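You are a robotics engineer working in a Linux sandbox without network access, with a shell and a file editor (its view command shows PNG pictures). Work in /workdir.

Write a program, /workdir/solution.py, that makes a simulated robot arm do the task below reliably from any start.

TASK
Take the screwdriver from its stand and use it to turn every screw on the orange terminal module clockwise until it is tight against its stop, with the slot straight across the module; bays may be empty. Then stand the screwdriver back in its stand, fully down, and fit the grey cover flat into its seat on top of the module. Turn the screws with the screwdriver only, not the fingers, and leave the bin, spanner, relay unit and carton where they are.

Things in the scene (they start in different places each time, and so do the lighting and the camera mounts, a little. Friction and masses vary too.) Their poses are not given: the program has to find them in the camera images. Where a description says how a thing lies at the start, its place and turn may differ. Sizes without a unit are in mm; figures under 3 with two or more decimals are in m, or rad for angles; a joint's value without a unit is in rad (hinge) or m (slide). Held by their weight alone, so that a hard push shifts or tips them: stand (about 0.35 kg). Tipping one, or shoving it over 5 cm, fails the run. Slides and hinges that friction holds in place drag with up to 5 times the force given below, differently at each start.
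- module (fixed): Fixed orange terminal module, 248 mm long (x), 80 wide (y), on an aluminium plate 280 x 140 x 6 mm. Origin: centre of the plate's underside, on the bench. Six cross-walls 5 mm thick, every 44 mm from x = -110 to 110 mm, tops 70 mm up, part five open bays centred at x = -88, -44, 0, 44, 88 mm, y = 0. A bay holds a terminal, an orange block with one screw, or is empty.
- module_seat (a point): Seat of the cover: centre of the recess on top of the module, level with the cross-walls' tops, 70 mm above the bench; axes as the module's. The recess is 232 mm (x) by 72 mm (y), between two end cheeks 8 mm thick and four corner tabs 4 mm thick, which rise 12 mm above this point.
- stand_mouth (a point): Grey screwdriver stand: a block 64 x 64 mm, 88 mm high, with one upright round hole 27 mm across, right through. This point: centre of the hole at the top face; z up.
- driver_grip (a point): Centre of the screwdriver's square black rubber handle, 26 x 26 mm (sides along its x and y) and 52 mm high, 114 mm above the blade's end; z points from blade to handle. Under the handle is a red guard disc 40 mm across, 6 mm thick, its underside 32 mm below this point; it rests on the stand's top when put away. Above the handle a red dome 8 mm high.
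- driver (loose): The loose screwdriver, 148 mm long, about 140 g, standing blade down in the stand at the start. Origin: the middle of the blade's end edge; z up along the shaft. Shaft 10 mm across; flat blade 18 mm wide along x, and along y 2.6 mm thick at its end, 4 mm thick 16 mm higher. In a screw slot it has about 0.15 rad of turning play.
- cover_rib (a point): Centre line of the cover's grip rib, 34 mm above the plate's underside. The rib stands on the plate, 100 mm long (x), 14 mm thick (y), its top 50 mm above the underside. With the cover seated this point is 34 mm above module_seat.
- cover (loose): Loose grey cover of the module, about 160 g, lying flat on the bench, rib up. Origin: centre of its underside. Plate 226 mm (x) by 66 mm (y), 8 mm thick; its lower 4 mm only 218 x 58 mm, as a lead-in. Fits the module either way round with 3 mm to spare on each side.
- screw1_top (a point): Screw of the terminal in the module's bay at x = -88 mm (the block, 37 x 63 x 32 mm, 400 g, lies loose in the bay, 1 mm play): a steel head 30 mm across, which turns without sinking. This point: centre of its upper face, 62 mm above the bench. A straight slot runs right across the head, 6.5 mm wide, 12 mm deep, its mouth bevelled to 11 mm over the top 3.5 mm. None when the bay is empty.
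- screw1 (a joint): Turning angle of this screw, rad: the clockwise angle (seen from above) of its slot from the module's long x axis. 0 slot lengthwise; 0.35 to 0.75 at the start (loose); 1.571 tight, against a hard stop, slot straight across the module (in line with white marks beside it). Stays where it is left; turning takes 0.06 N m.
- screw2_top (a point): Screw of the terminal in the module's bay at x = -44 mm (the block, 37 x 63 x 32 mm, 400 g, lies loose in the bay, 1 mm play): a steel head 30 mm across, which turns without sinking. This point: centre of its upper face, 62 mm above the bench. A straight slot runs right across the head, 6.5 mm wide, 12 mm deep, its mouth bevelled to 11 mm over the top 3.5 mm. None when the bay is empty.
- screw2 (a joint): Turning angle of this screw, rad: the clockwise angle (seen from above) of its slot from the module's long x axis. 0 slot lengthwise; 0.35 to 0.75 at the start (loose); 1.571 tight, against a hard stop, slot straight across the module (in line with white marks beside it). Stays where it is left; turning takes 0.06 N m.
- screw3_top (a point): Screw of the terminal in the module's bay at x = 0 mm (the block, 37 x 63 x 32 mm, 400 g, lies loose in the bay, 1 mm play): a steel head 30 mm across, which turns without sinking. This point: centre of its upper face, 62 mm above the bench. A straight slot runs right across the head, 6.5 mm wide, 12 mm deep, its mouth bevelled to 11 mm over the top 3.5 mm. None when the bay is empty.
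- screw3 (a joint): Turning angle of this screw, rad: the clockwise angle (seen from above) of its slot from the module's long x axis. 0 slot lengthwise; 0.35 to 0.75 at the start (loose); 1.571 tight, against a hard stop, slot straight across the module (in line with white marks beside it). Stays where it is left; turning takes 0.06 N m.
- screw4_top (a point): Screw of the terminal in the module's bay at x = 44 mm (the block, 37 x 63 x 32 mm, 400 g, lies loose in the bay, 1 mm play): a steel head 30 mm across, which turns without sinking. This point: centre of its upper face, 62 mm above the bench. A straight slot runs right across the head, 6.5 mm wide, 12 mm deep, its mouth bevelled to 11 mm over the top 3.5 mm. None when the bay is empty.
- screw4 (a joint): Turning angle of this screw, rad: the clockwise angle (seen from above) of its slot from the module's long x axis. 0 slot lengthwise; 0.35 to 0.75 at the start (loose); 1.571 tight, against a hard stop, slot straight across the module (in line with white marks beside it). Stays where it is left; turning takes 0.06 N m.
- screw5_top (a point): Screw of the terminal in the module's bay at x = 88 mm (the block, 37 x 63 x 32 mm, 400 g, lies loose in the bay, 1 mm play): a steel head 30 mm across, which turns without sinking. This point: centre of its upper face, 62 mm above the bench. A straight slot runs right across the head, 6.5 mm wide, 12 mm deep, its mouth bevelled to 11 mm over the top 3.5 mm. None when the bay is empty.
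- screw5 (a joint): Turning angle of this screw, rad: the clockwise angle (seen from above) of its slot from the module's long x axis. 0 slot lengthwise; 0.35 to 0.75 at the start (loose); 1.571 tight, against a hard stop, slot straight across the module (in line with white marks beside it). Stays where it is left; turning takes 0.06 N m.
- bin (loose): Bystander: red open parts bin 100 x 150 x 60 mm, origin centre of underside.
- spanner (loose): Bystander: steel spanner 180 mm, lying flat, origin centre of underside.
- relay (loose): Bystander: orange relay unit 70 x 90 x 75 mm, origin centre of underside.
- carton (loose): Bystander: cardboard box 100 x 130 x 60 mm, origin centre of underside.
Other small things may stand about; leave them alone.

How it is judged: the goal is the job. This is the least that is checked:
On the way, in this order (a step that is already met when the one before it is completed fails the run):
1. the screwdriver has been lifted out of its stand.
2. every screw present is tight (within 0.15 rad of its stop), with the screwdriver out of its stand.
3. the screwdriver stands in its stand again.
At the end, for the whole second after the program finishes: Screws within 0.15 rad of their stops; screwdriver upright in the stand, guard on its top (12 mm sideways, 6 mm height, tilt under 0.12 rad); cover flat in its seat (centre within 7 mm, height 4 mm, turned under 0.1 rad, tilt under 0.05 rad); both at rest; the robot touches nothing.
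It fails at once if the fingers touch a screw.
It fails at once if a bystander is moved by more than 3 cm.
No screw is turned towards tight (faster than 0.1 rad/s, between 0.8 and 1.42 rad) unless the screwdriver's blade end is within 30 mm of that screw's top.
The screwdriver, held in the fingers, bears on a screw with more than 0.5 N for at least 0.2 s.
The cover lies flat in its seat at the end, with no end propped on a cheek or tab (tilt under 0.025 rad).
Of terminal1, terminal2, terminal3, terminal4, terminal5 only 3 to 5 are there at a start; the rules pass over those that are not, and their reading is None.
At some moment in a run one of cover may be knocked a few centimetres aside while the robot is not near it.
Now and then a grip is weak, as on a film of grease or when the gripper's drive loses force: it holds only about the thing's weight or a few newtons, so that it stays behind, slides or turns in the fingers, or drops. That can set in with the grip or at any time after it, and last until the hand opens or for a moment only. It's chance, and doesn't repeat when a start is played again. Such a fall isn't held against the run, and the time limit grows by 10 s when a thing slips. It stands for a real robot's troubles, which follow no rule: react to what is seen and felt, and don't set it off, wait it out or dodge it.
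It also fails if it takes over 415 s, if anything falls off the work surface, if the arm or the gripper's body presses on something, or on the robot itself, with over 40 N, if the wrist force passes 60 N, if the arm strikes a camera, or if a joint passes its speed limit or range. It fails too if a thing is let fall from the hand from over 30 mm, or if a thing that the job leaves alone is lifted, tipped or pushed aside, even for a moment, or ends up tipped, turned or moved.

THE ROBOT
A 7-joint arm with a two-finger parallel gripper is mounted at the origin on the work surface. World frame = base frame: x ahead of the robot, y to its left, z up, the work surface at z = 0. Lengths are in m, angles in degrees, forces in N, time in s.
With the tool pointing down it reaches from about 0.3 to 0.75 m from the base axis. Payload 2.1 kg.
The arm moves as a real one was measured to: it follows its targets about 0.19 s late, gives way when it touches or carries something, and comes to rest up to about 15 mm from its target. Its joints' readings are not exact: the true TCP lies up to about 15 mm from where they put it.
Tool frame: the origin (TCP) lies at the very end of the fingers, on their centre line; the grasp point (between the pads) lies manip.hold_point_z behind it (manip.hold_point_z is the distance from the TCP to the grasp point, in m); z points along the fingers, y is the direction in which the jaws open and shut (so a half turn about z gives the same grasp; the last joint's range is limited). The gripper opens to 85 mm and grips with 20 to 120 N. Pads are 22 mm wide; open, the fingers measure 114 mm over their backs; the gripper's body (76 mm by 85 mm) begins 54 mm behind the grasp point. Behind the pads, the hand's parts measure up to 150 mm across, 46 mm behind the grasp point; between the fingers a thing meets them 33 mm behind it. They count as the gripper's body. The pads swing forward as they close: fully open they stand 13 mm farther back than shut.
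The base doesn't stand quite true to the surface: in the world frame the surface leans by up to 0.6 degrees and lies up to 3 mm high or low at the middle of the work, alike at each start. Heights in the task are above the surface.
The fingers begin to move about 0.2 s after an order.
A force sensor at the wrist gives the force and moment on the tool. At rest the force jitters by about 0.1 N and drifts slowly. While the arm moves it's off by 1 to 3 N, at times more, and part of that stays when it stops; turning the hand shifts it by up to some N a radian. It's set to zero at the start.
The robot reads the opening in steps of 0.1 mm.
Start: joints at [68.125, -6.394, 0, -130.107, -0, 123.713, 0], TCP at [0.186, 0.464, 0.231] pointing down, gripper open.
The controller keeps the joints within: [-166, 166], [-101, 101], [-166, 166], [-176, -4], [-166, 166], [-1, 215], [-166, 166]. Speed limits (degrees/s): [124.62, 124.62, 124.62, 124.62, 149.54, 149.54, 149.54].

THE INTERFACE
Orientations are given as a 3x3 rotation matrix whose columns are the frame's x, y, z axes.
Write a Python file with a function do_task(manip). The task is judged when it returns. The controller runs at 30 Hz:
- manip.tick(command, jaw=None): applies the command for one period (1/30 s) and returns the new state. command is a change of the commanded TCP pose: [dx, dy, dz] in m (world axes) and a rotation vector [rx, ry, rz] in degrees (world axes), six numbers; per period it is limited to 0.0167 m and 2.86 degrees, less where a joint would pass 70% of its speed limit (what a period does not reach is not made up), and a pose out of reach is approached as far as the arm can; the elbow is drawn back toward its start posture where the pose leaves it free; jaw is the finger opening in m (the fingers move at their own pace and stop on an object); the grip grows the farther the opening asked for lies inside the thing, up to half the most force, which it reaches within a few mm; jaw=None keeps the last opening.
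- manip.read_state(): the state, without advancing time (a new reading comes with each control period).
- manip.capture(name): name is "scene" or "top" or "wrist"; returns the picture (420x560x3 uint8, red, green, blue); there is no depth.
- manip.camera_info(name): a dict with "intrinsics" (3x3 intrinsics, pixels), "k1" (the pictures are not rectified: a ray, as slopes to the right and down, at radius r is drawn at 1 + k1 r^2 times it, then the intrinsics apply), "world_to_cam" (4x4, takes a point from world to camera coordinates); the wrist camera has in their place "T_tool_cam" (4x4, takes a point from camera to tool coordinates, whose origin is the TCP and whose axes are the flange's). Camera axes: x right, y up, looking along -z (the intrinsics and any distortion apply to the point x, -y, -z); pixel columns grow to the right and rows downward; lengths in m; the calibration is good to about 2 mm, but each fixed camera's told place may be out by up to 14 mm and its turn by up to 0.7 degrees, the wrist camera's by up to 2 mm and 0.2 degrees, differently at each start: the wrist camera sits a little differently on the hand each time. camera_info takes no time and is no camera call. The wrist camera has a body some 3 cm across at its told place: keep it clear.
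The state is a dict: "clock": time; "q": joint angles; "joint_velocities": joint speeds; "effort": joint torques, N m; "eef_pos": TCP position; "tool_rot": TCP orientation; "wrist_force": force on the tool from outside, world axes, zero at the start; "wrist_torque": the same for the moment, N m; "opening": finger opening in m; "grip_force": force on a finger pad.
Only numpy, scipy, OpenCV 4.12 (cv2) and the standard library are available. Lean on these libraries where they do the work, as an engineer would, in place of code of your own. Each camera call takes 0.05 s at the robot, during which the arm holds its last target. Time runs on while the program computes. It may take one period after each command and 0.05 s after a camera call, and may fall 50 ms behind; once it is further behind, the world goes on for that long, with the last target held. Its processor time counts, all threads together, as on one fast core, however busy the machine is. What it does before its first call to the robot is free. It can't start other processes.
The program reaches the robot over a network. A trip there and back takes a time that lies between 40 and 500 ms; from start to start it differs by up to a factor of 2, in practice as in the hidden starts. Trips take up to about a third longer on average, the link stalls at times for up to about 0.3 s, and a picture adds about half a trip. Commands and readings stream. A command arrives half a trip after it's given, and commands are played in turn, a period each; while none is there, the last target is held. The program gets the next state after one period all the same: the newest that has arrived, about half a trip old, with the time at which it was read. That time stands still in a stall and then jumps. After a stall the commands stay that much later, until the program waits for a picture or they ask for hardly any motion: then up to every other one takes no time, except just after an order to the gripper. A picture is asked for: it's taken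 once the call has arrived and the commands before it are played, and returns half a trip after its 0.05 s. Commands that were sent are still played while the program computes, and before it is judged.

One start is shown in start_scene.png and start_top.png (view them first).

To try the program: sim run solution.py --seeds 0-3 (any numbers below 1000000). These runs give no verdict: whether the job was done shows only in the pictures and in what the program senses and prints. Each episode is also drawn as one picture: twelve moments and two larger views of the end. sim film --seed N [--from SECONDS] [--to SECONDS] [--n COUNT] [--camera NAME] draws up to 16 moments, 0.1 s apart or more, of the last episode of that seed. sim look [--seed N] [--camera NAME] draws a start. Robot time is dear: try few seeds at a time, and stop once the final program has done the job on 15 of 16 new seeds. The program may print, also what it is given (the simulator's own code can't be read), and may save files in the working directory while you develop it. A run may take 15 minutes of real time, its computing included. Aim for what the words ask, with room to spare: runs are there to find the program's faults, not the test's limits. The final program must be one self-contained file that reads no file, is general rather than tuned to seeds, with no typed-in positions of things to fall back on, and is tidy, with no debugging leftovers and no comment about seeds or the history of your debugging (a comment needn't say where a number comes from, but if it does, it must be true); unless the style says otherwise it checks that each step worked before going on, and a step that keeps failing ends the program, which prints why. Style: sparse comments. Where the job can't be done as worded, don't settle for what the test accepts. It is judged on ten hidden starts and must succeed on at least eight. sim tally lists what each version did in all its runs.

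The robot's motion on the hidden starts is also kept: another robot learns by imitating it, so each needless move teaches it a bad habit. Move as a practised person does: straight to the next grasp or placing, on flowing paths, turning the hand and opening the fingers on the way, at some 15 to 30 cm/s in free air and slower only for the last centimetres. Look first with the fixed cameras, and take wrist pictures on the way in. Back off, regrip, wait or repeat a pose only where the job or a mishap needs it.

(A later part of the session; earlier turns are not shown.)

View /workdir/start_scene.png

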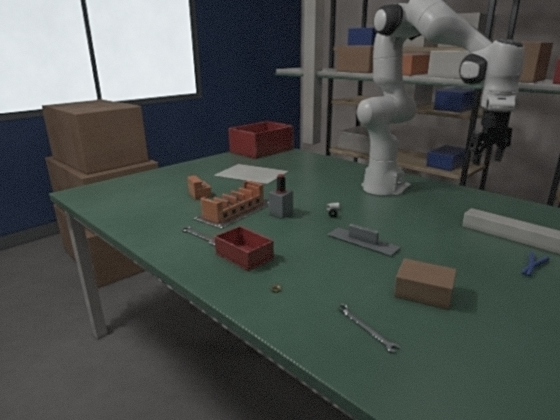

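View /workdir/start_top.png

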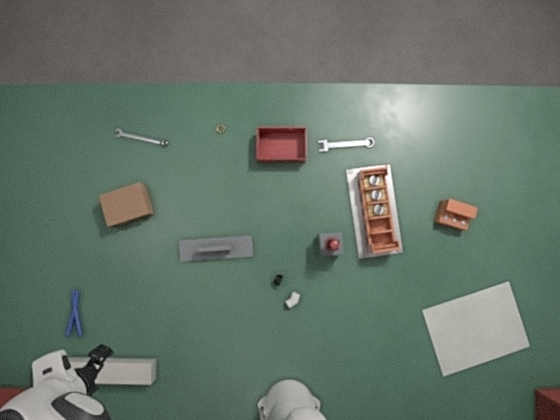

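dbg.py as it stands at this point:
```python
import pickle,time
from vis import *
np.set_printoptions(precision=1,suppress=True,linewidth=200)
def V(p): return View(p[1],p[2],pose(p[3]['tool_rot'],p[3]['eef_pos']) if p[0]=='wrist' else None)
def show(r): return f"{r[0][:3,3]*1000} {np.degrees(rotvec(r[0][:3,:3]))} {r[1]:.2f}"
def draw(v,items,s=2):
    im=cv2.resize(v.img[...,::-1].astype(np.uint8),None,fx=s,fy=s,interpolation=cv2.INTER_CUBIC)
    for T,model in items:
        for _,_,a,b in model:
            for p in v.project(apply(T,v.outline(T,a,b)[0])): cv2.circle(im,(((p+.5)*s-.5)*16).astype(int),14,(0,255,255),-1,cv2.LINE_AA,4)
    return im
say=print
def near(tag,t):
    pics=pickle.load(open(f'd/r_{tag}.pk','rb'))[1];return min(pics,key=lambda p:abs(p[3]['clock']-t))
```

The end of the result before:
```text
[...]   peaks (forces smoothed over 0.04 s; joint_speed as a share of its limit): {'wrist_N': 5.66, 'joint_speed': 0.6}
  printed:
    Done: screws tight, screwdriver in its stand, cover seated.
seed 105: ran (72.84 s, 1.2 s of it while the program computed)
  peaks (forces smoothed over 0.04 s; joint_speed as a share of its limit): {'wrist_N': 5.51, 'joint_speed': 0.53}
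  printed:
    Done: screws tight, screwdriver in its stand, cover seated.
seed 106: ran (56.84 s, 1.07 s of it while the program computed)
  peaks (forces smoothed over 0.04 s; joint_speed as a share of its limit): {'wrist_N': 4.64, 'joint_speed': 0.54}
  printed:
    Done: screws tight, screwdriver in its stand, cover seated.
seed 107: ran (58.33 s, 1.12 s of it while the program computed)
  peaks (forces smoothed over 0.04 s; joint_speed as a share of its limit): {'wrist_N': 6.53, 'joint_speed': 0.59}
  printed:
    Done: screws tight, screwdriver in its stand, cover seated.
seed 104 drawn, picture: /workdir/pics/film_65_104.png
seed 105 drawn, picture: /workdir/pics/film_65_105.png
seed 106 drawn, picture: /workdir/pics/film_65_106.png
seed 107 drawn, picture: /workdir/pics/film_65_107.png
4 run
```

```bash
cd /workdir && sim run solution.py --seeds 108-111; sim run solution.py --seeds 112-115
```

```text
seed 108: ran (73.73 s, 1.66 s of it while the program computed)
  peaks (forces smoothed over 0.04 s; joint_speed as a share of its limit): {'wrist_N': 8.0, 'joint_speed': 0.58}
  printed:
    15 s: the grip is weak, gripping afresh
    60 s: the grip is weak, gripping afresh
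    Done: screws tight, screwdriver in its stand, cover seated.
seed 109: ran (62.34 s, 1.05 s of it while the program computed)
  peaks (forces smoothed over 0.04 s; joint_speed as a share of its limit): {'wrist_N': 5.18, 'joint_speed': 0.44}
  printed:
    Done: screws tight, screwdriver in its stand, cover seated.
seed 110: ran (68.89 s, 1.23 s of it while the program computed)
  peaks (forces smoothed over 0.04 s; joint_speed as a share of its limit): {'wrist_N': 11.46, 'joint_speed': 0.64}
  printed:
    57 s: the grip is weak, gripping afresh
    Done: screws tight, screwdriver in its stand, cover seated.
seed 111: ran (59.43 s, 0.93 s of it while the program computed)
  peaks (forces smoothed over 0.04 s; joint_speed as a share of its limit): {'wrist_N': 5.75, 'joint_speed': 0.48}
  printed:
    Done: screws tight, screwdriver in its stand, cover seated.
seed 108 drawn, picture: /workdir/pics/film_69_108.png
seed 109 drawn, picture: /workdir/pics/film_69_109.png
seed 110 drawn, picture: /workdir/pics/film_69_110.png
seed 111 drawn, picture: /workdir/pics/film_69_111.png
4 run
seed 112: ran (59.84 s, 0.95 s of it while the program computed)
  peaks (forces smoothed over 0.04 s; joint_speed as a share of its limit): {'wrist_N': 5.47, 'joint_speed': 0.52}
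  printed:
    Done: screws tight, screwdriver in its stand, cover seated.
seed 113: ran (64.11 s, 1.18 s of it while the program computed)
  peaks (forces smoothed over 0.04 s; joint_speed as a share of its limit): {'wrist_N': 9.33, 'joint_speed': 0.57}
  printed:
    Done: screws tight, screwdriver in its stand, cover seated.
seed 114: ran (63.13 s, 0.97 s of it while the program computed)
  peaks (forces smoothed over 0.04 s; joint_speed as a share of its limit): {'wrist_N': 4.12, 'joint_speed': 0.44}
  printed:
    Done: screws tight, screwdriver in its stand, cover seated.
seed 115: ran (70.2 s, 1.31 s of it while the program computed)
  peaks (forces smoothed over 0.04 s; joint_speed as a share of its limit): {'wrist_N': 4.98, 'joint_speed': 0.44}
  printed:
    Done: screws tight, screwdriver in its stand, cover seated.
seed 112 drawn, picture: /workdir/pics/film_73_112.png
seed 113 drawn, picture: /workdir/pics/film_73_113.png
seed 114 drawn, picture: /workdir/pics/film_73_114.png
seed 115 drawn, picture: /workdir/pics/film_73_115.png
4 run
```

```bash
cd /workdir && python3 - <<'E'
import cv2,glob,numpy as np
for j,rng in enumerate((range(100,108),range(108,116))):
    t=[]
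    for s in rng:
        im=cv2.imread(glob.glob(f'pics/film_*_{s}.png')[0])[675:]
        im=np.hstack([im[:,130:480],im[:,650:1150]]).copy();cv2.putText(im,str(s),(5,25),0,.8,(0,255,255),2);t.append(im[:390])
    cv2.imwrite(f'd/e{j}.png',np.vstack([np.hstack(t[i:i+2]) for i in range(0,8,2)]))
E
sim tally; sim film --seed 100 --from 48 --to 52 --n 2 --camera top
```

View /workdir/d/e0.png

View /workdir/d/e1.png

```text
versions 1-4: 19 runs
version 5, dev.py: 2 runs, on seeds 0-1; peak wrist force 14 N, highest fall 0 mm, largest shift of a thing to be left alone 0 mm
version 6, dev.py: 4 runs, on seeds 2-5; peak wrist force 8 N, highest fall 0 mm, largest shift of a thing to be left alone 0 mm
version 7, dev.py: 4 runs, on seeds 6-9; peak wrist force 10 N, highest fall 0 mm, largest shift of a thing to be left alone 0 mm
version 8, dev.py: 4 runs, on seeds 10-13; peak wrist force 17 N, highest fall 80 mm, largest shift of a thing to be left alone 0 mm
version 9, dev.py: 4 runs, on seeds 14-17; peak wrist force 7 N, highest fall 0 mm, largest shift of a thing to be left alone 0 mm
version 10, dev.py: 4 runs, on seeds 15,18-20; peak wrist force 8 N, highest fall 134 mm, largest shift of a thing to be left alone 0 mm
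version 11, dev.py: 4 runs, on seeds 11,16-17,19; peak wrist force 15 N, highest fall 33 mm, largest shift of a thing to be left alone 0 mm
version 12, dev.py: 3 runs, on seeds 11,16-17; peak wrist force 5 N, highest fall 20 mm, largest shift of a thing to be left alone 0 mm
version 13, dev.py: 3 runs, on seeds 11,17,21; peak wrist force 11 N, highest fall 124 mm, largest shift of a thing to be left alone 0 mm
version 14, dev.py: 3 runs, on seeds 11,15,17; peak wrist force 11 N, highest fall 5 mm, largest shift of a thing to be left alone 0 mm
version 15, dev.py: 3 runs, on seeds 11,15,17; peak wrist force 5 N, highest fall 0 mm, largest shift of a thing to be left alone 0 mm
version 16, solution.py as it stands: 16 runs, on seeds 100-115; peak wrist force 12 N, highest fall 0 mm, largest shift of a thing to be left alone 0 mm
picture: /workdir/pics/part_1_100.png
```

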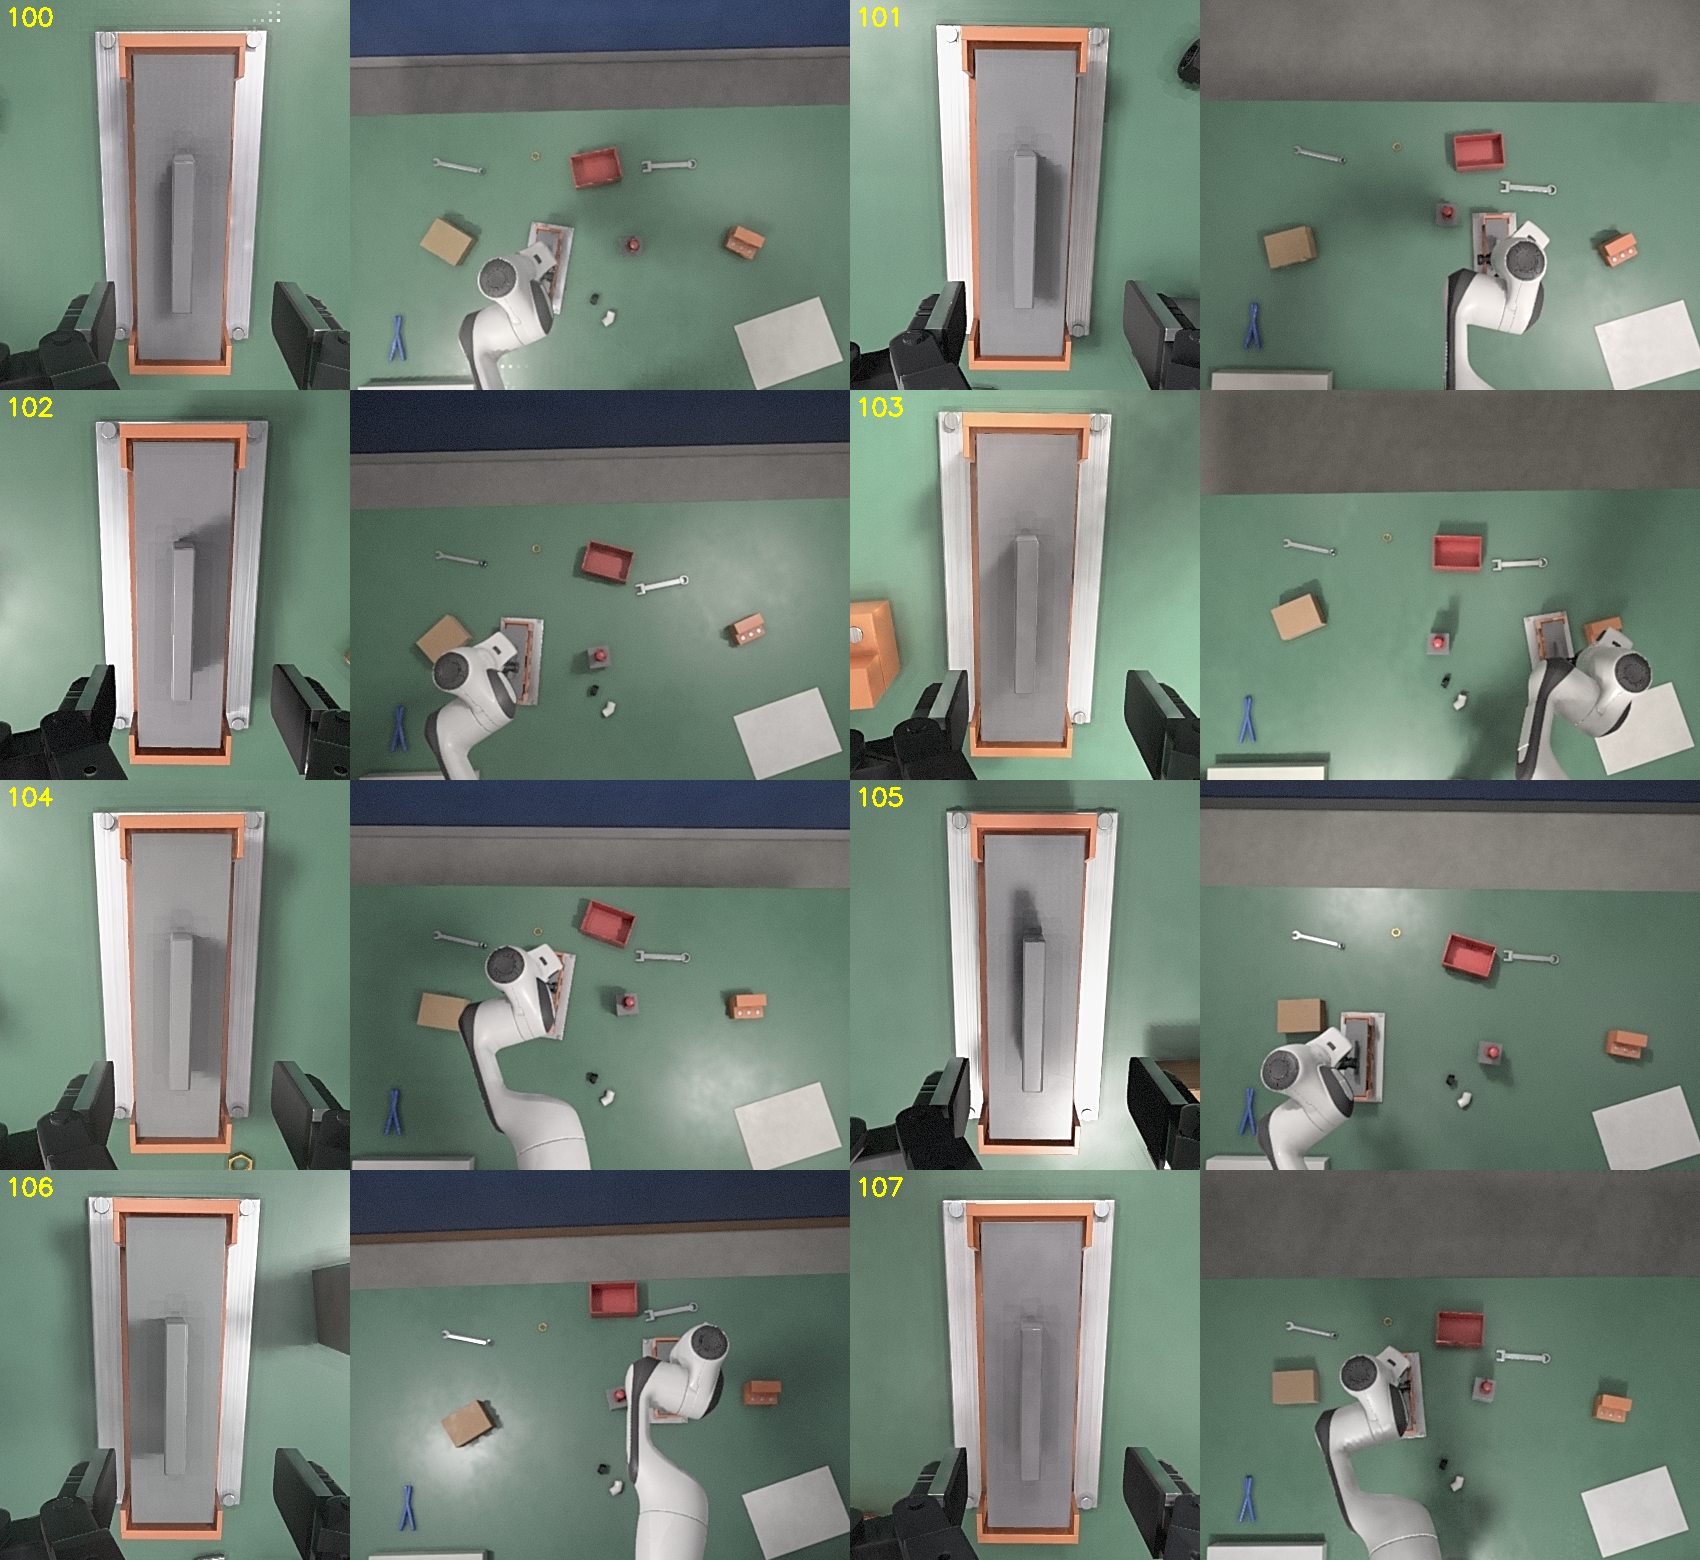

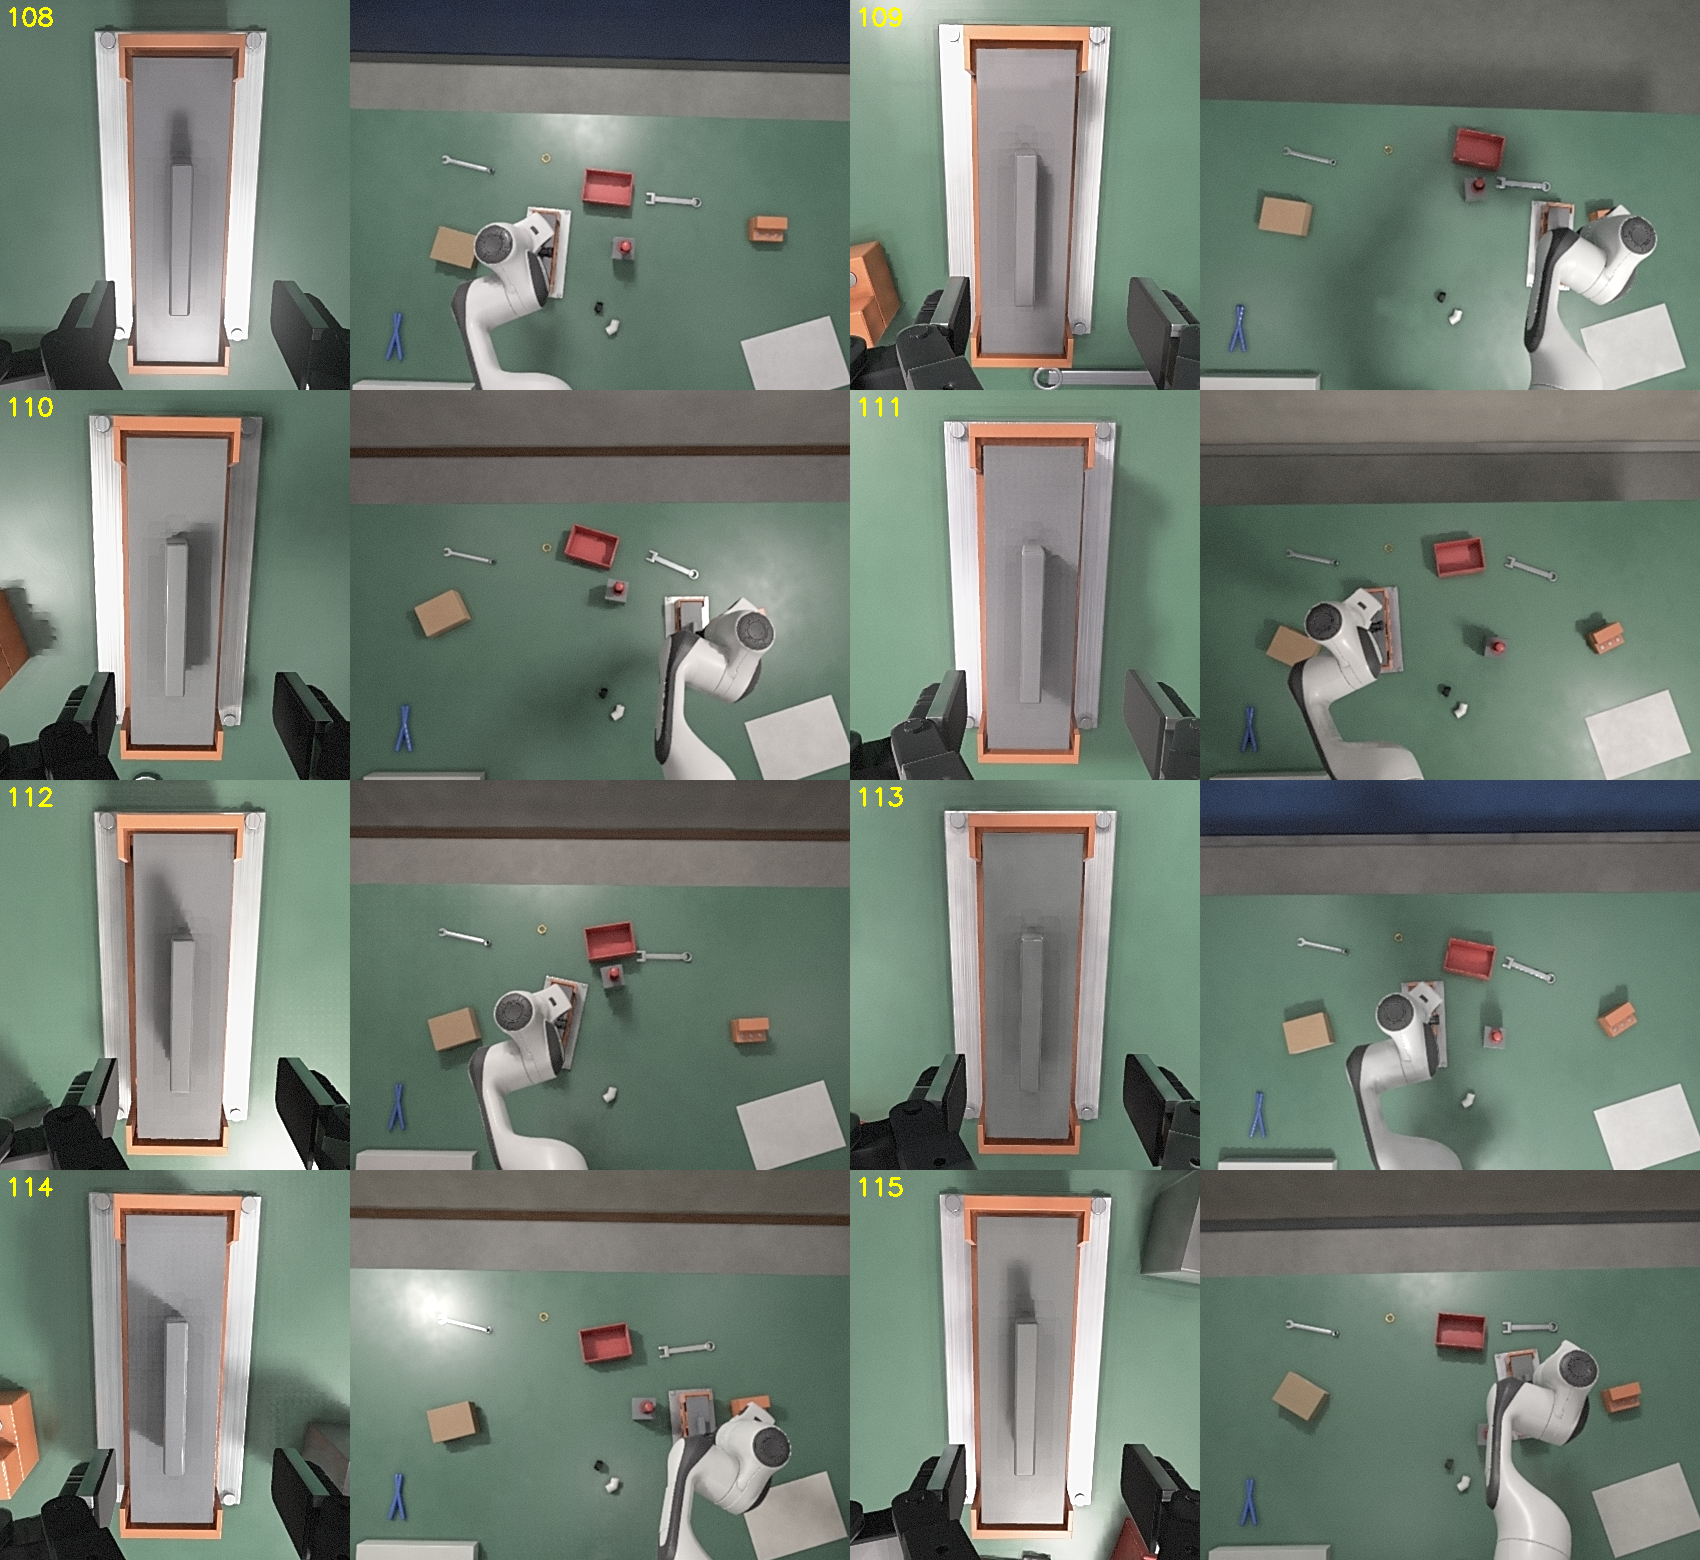

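```bash
cd /workdir && mkdir -p d/chk && for p in 100:62.3 101:81.8 102:62.2 103:73.4 104:58 105:72.8 106:56.8 107:58.3 108:73.7 109:62.3 110:68.9 111:59.4 112:59.8 113:64.1 114:63.1 115:70.2; do s=${p%:*}; T=${p#*:}; a=$(python3 -c "print(round($T-12.5,1))"); b=$(python3 -c "print(round($T-11,1))"); f=$(sim film --seed $s --from $a --to $b --n 2 --camera top | awk '/picture/{print $2}'); cp $f d/chk/$s.png; done; python3 -c "
import cv2;print(cv2.imread('/workdir/d/chk/100.png').shape)"
```

View /workdir/d/chk/115.png

```text
(450, 1200, 3)
```

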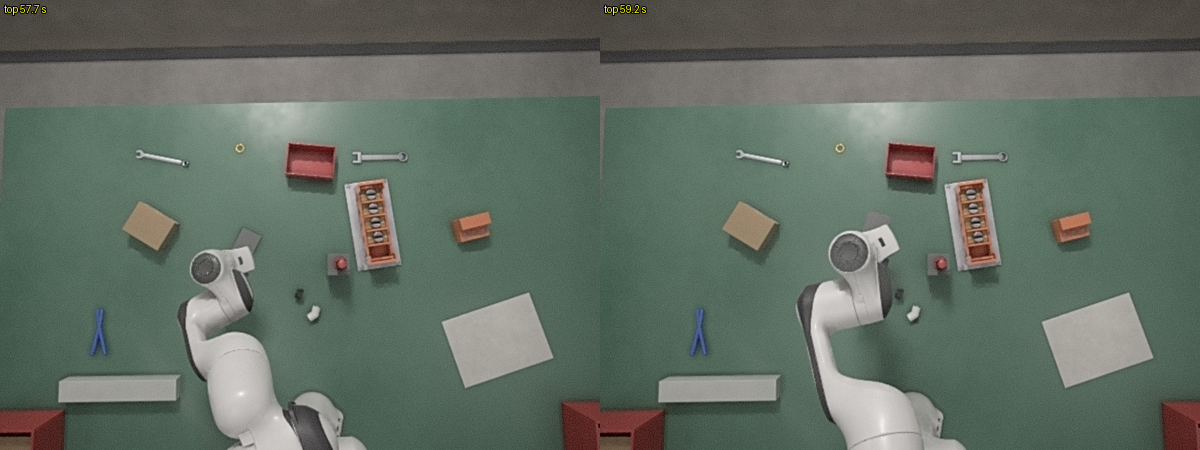

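```bash
cd /workdir && cat > t14.py <<'E'
from dbg import *
info=near('5297',0)[2];tiles=[]
for s in range(100,116):
    im=cv2.resize(cv2.imread(f'd/chk/{s}.png')[:,:600],(560,420),interpolation=cv2.INTER_CUBIC)
    v=View(im[...,::-1].copy(),info);m=spot_module(v)
    if m is None: print(s,'no module');tiles.append(np.zeros((560,200,3),np.uint8));continue
    y,x=np.meshgrid(np.linspace(.05,-.05,200),np.linspace(.14,-.14,560))
    t=cv2.remap(im,v.project(apply(m,np.dstack([x,y,0*x+.062]))).astype(np.float32),None,cv2.INTER_CUBIC)
    cv2.putText(t,str(s),(5,20),0,.7,(0,255,255),2);tiles.append(t)
    print(s,[round(float(v.slot_angle(m@shift(b,0,.062))),2) for b in BAYS if has_screw(v,m@shift(b,0,.062))])
cv2.imwrite('d/m.png',np.vstack([np.hstack(tiles[:8]),np.hstack(tiles[8:])]))
E
python3 t14.py; grep -n -E "say\(|open\(|seed|pickle" solution.py; grep -n "#" solution.py; wc -l solution.py
```

View /workdir/d/m.png

```text
100 [1.62, 1.64, 1.64]
101 [1.62, 1.6, 1.6]
102 [1.52, 1.5, 1.54]
103 [1.52, 1.54, 1.66, 1.66]
104 [1.6, 1.44, 1.54]
105 [1.58, 1.56, 1.54, 1.56]
106 [1.56, 1.54, 1.56]
107 [1.66, 1.66, 1.66]
108 [1.5, 1.5, 1.48, 1.54]
109 no module
110 [1.64, 1.84, 1.6]
111 no module
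112 [1.58, 1.58, 1.6]
113 [1.64, 1.62, 1.46]
114 [1.62, 1.62, 1.64]
115 [1.62, 1.72, 1.72, 1.72]
14:# ---------------------------------------------------------------- geometry
71:# ---------------------------------------------------------------- models (mm)
86:# Guard, handle and dome as their rounded outlines appear in pictures.
91:# A model is a list of (colour, least contrast, convex solids, solids that hide their outline).
108:# ---------------------------------------------------------------- vision
390:# ---------------------------------------------------------------- motion
428:    # Rounded from fits to logged motion.
656:# ---------------------------------------------------------------- the job
659:PLAY = 0.35  # blade in the slot plus handle in the pads
662:# Off centre, so that the wrist camera sees the cover's near end.
737:    # -- looking
796:    # -- screwdriver
906:            # A slanted hand reaches the stand from the side, and sees it only past the handle.
939:    # -- a screwdriver that has fallen
1015:                return  # it fell into its stand after the last screw
1022:    # -- cover
1085:            # Too slight a tilt to measure from here: the cover hangs as it was gripped.
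1137 solution.py
```

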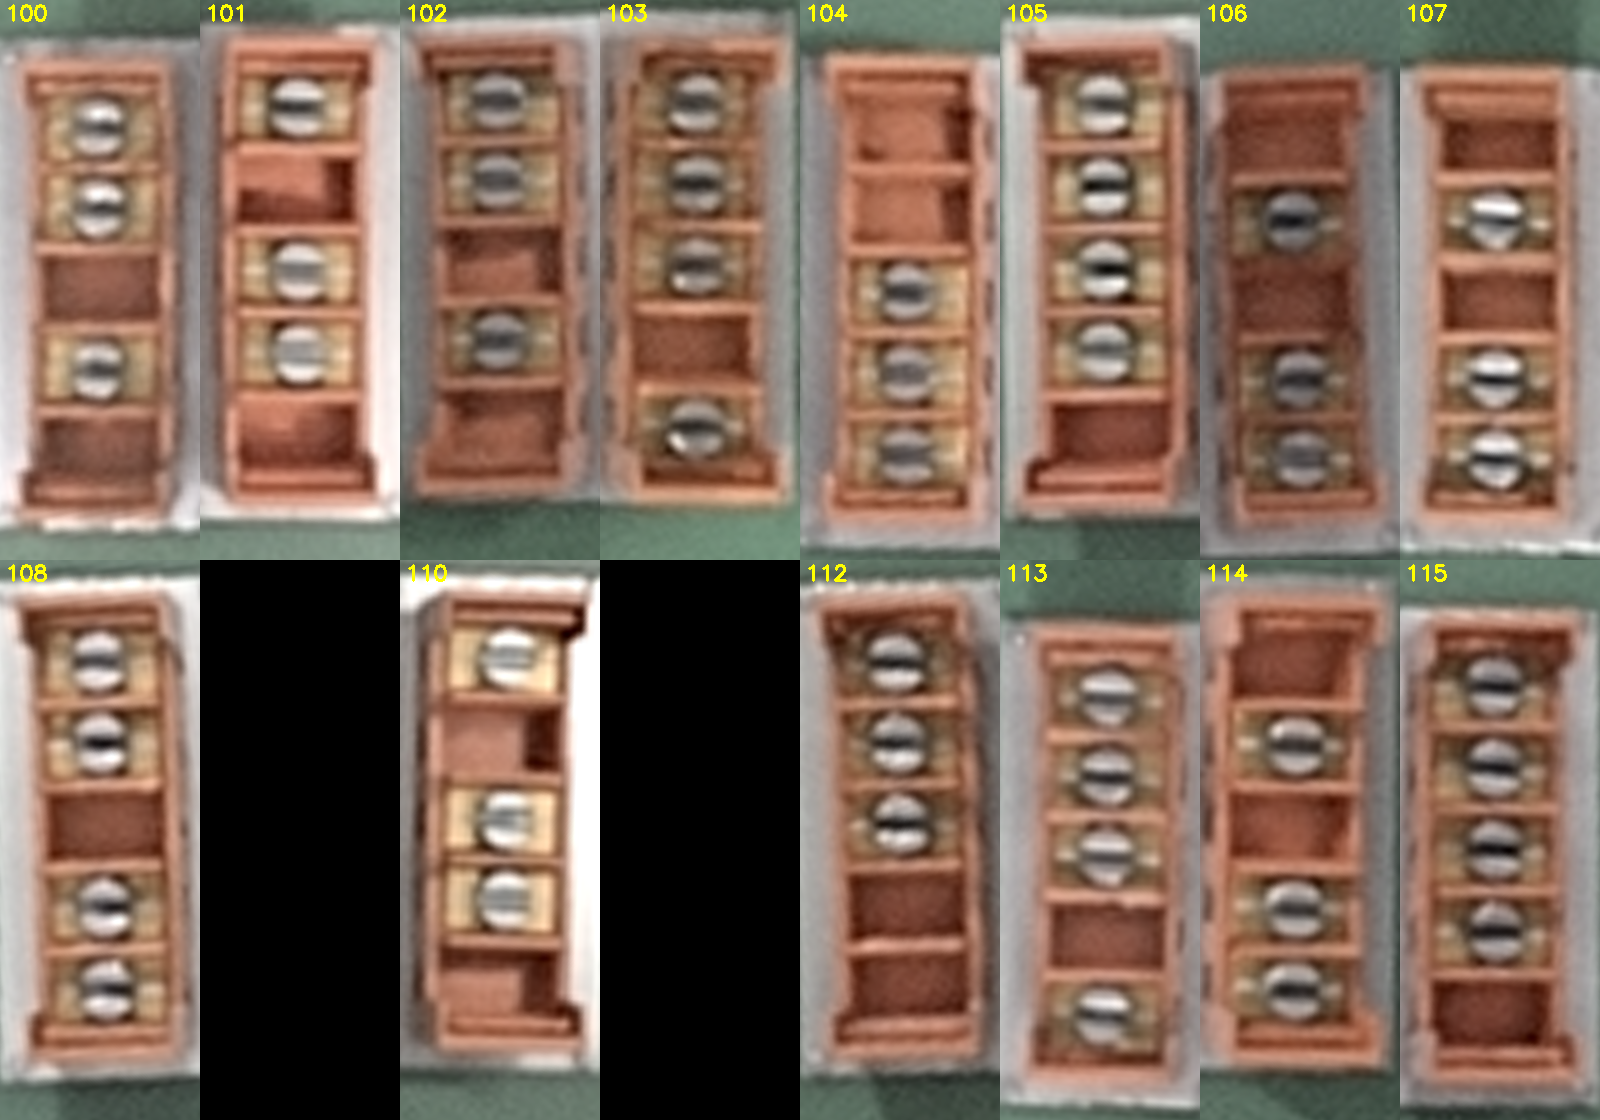

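```bash
cd /workdir && python3 -c "
import cv2,numpy as np
a=cv2.imread('d/chk/109.png')[170:310,340:460];b=cv2.imread('d/chk/111.png')[170:310,170:290]
cv2.imwrite('d/m.png',cv2.resize(np.hstack([a,b]),None,fx=6,fy=6,interpolation=cv2.INTER_CUBIC))"
```

View /workdir/d/m.png

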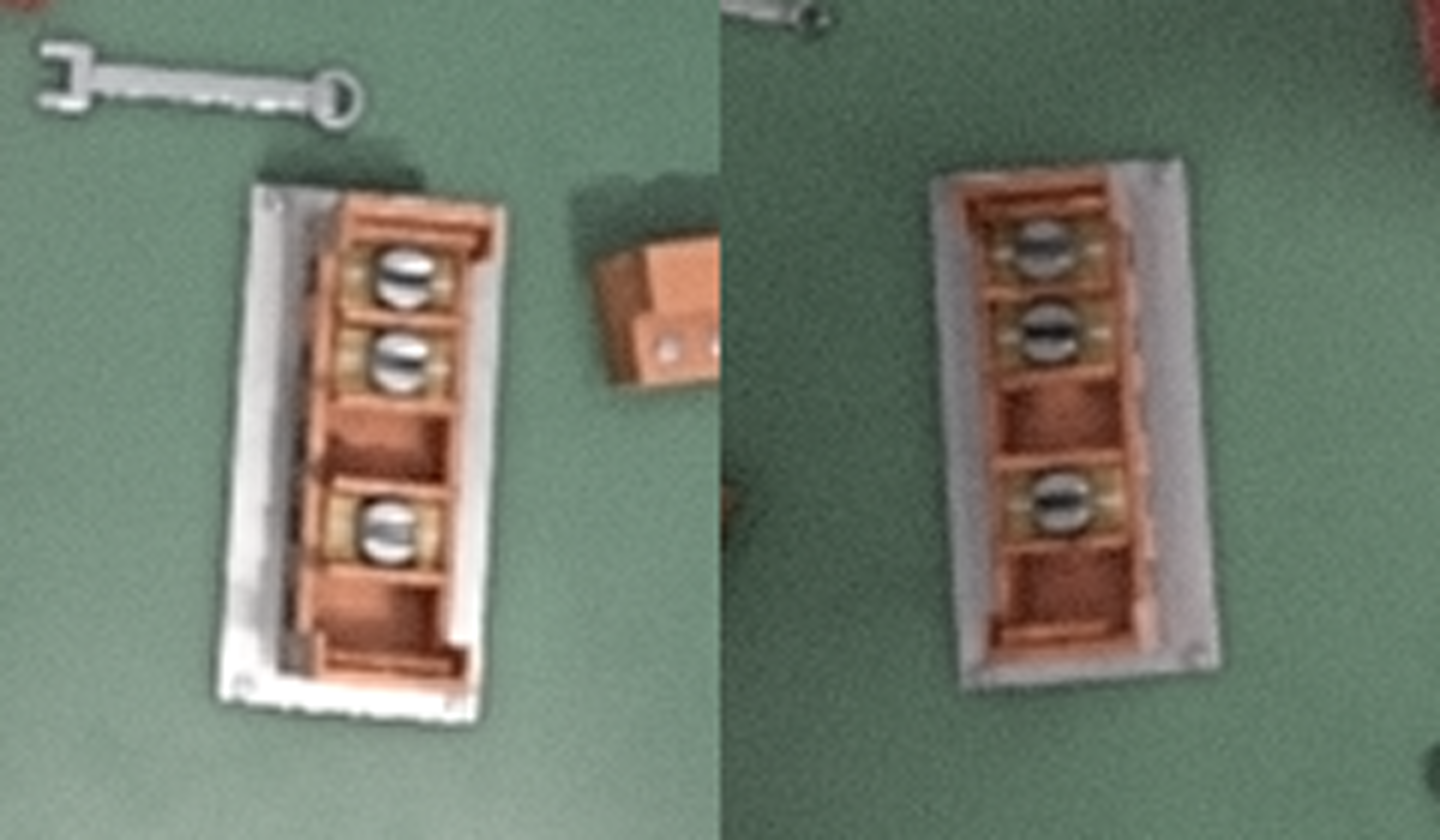

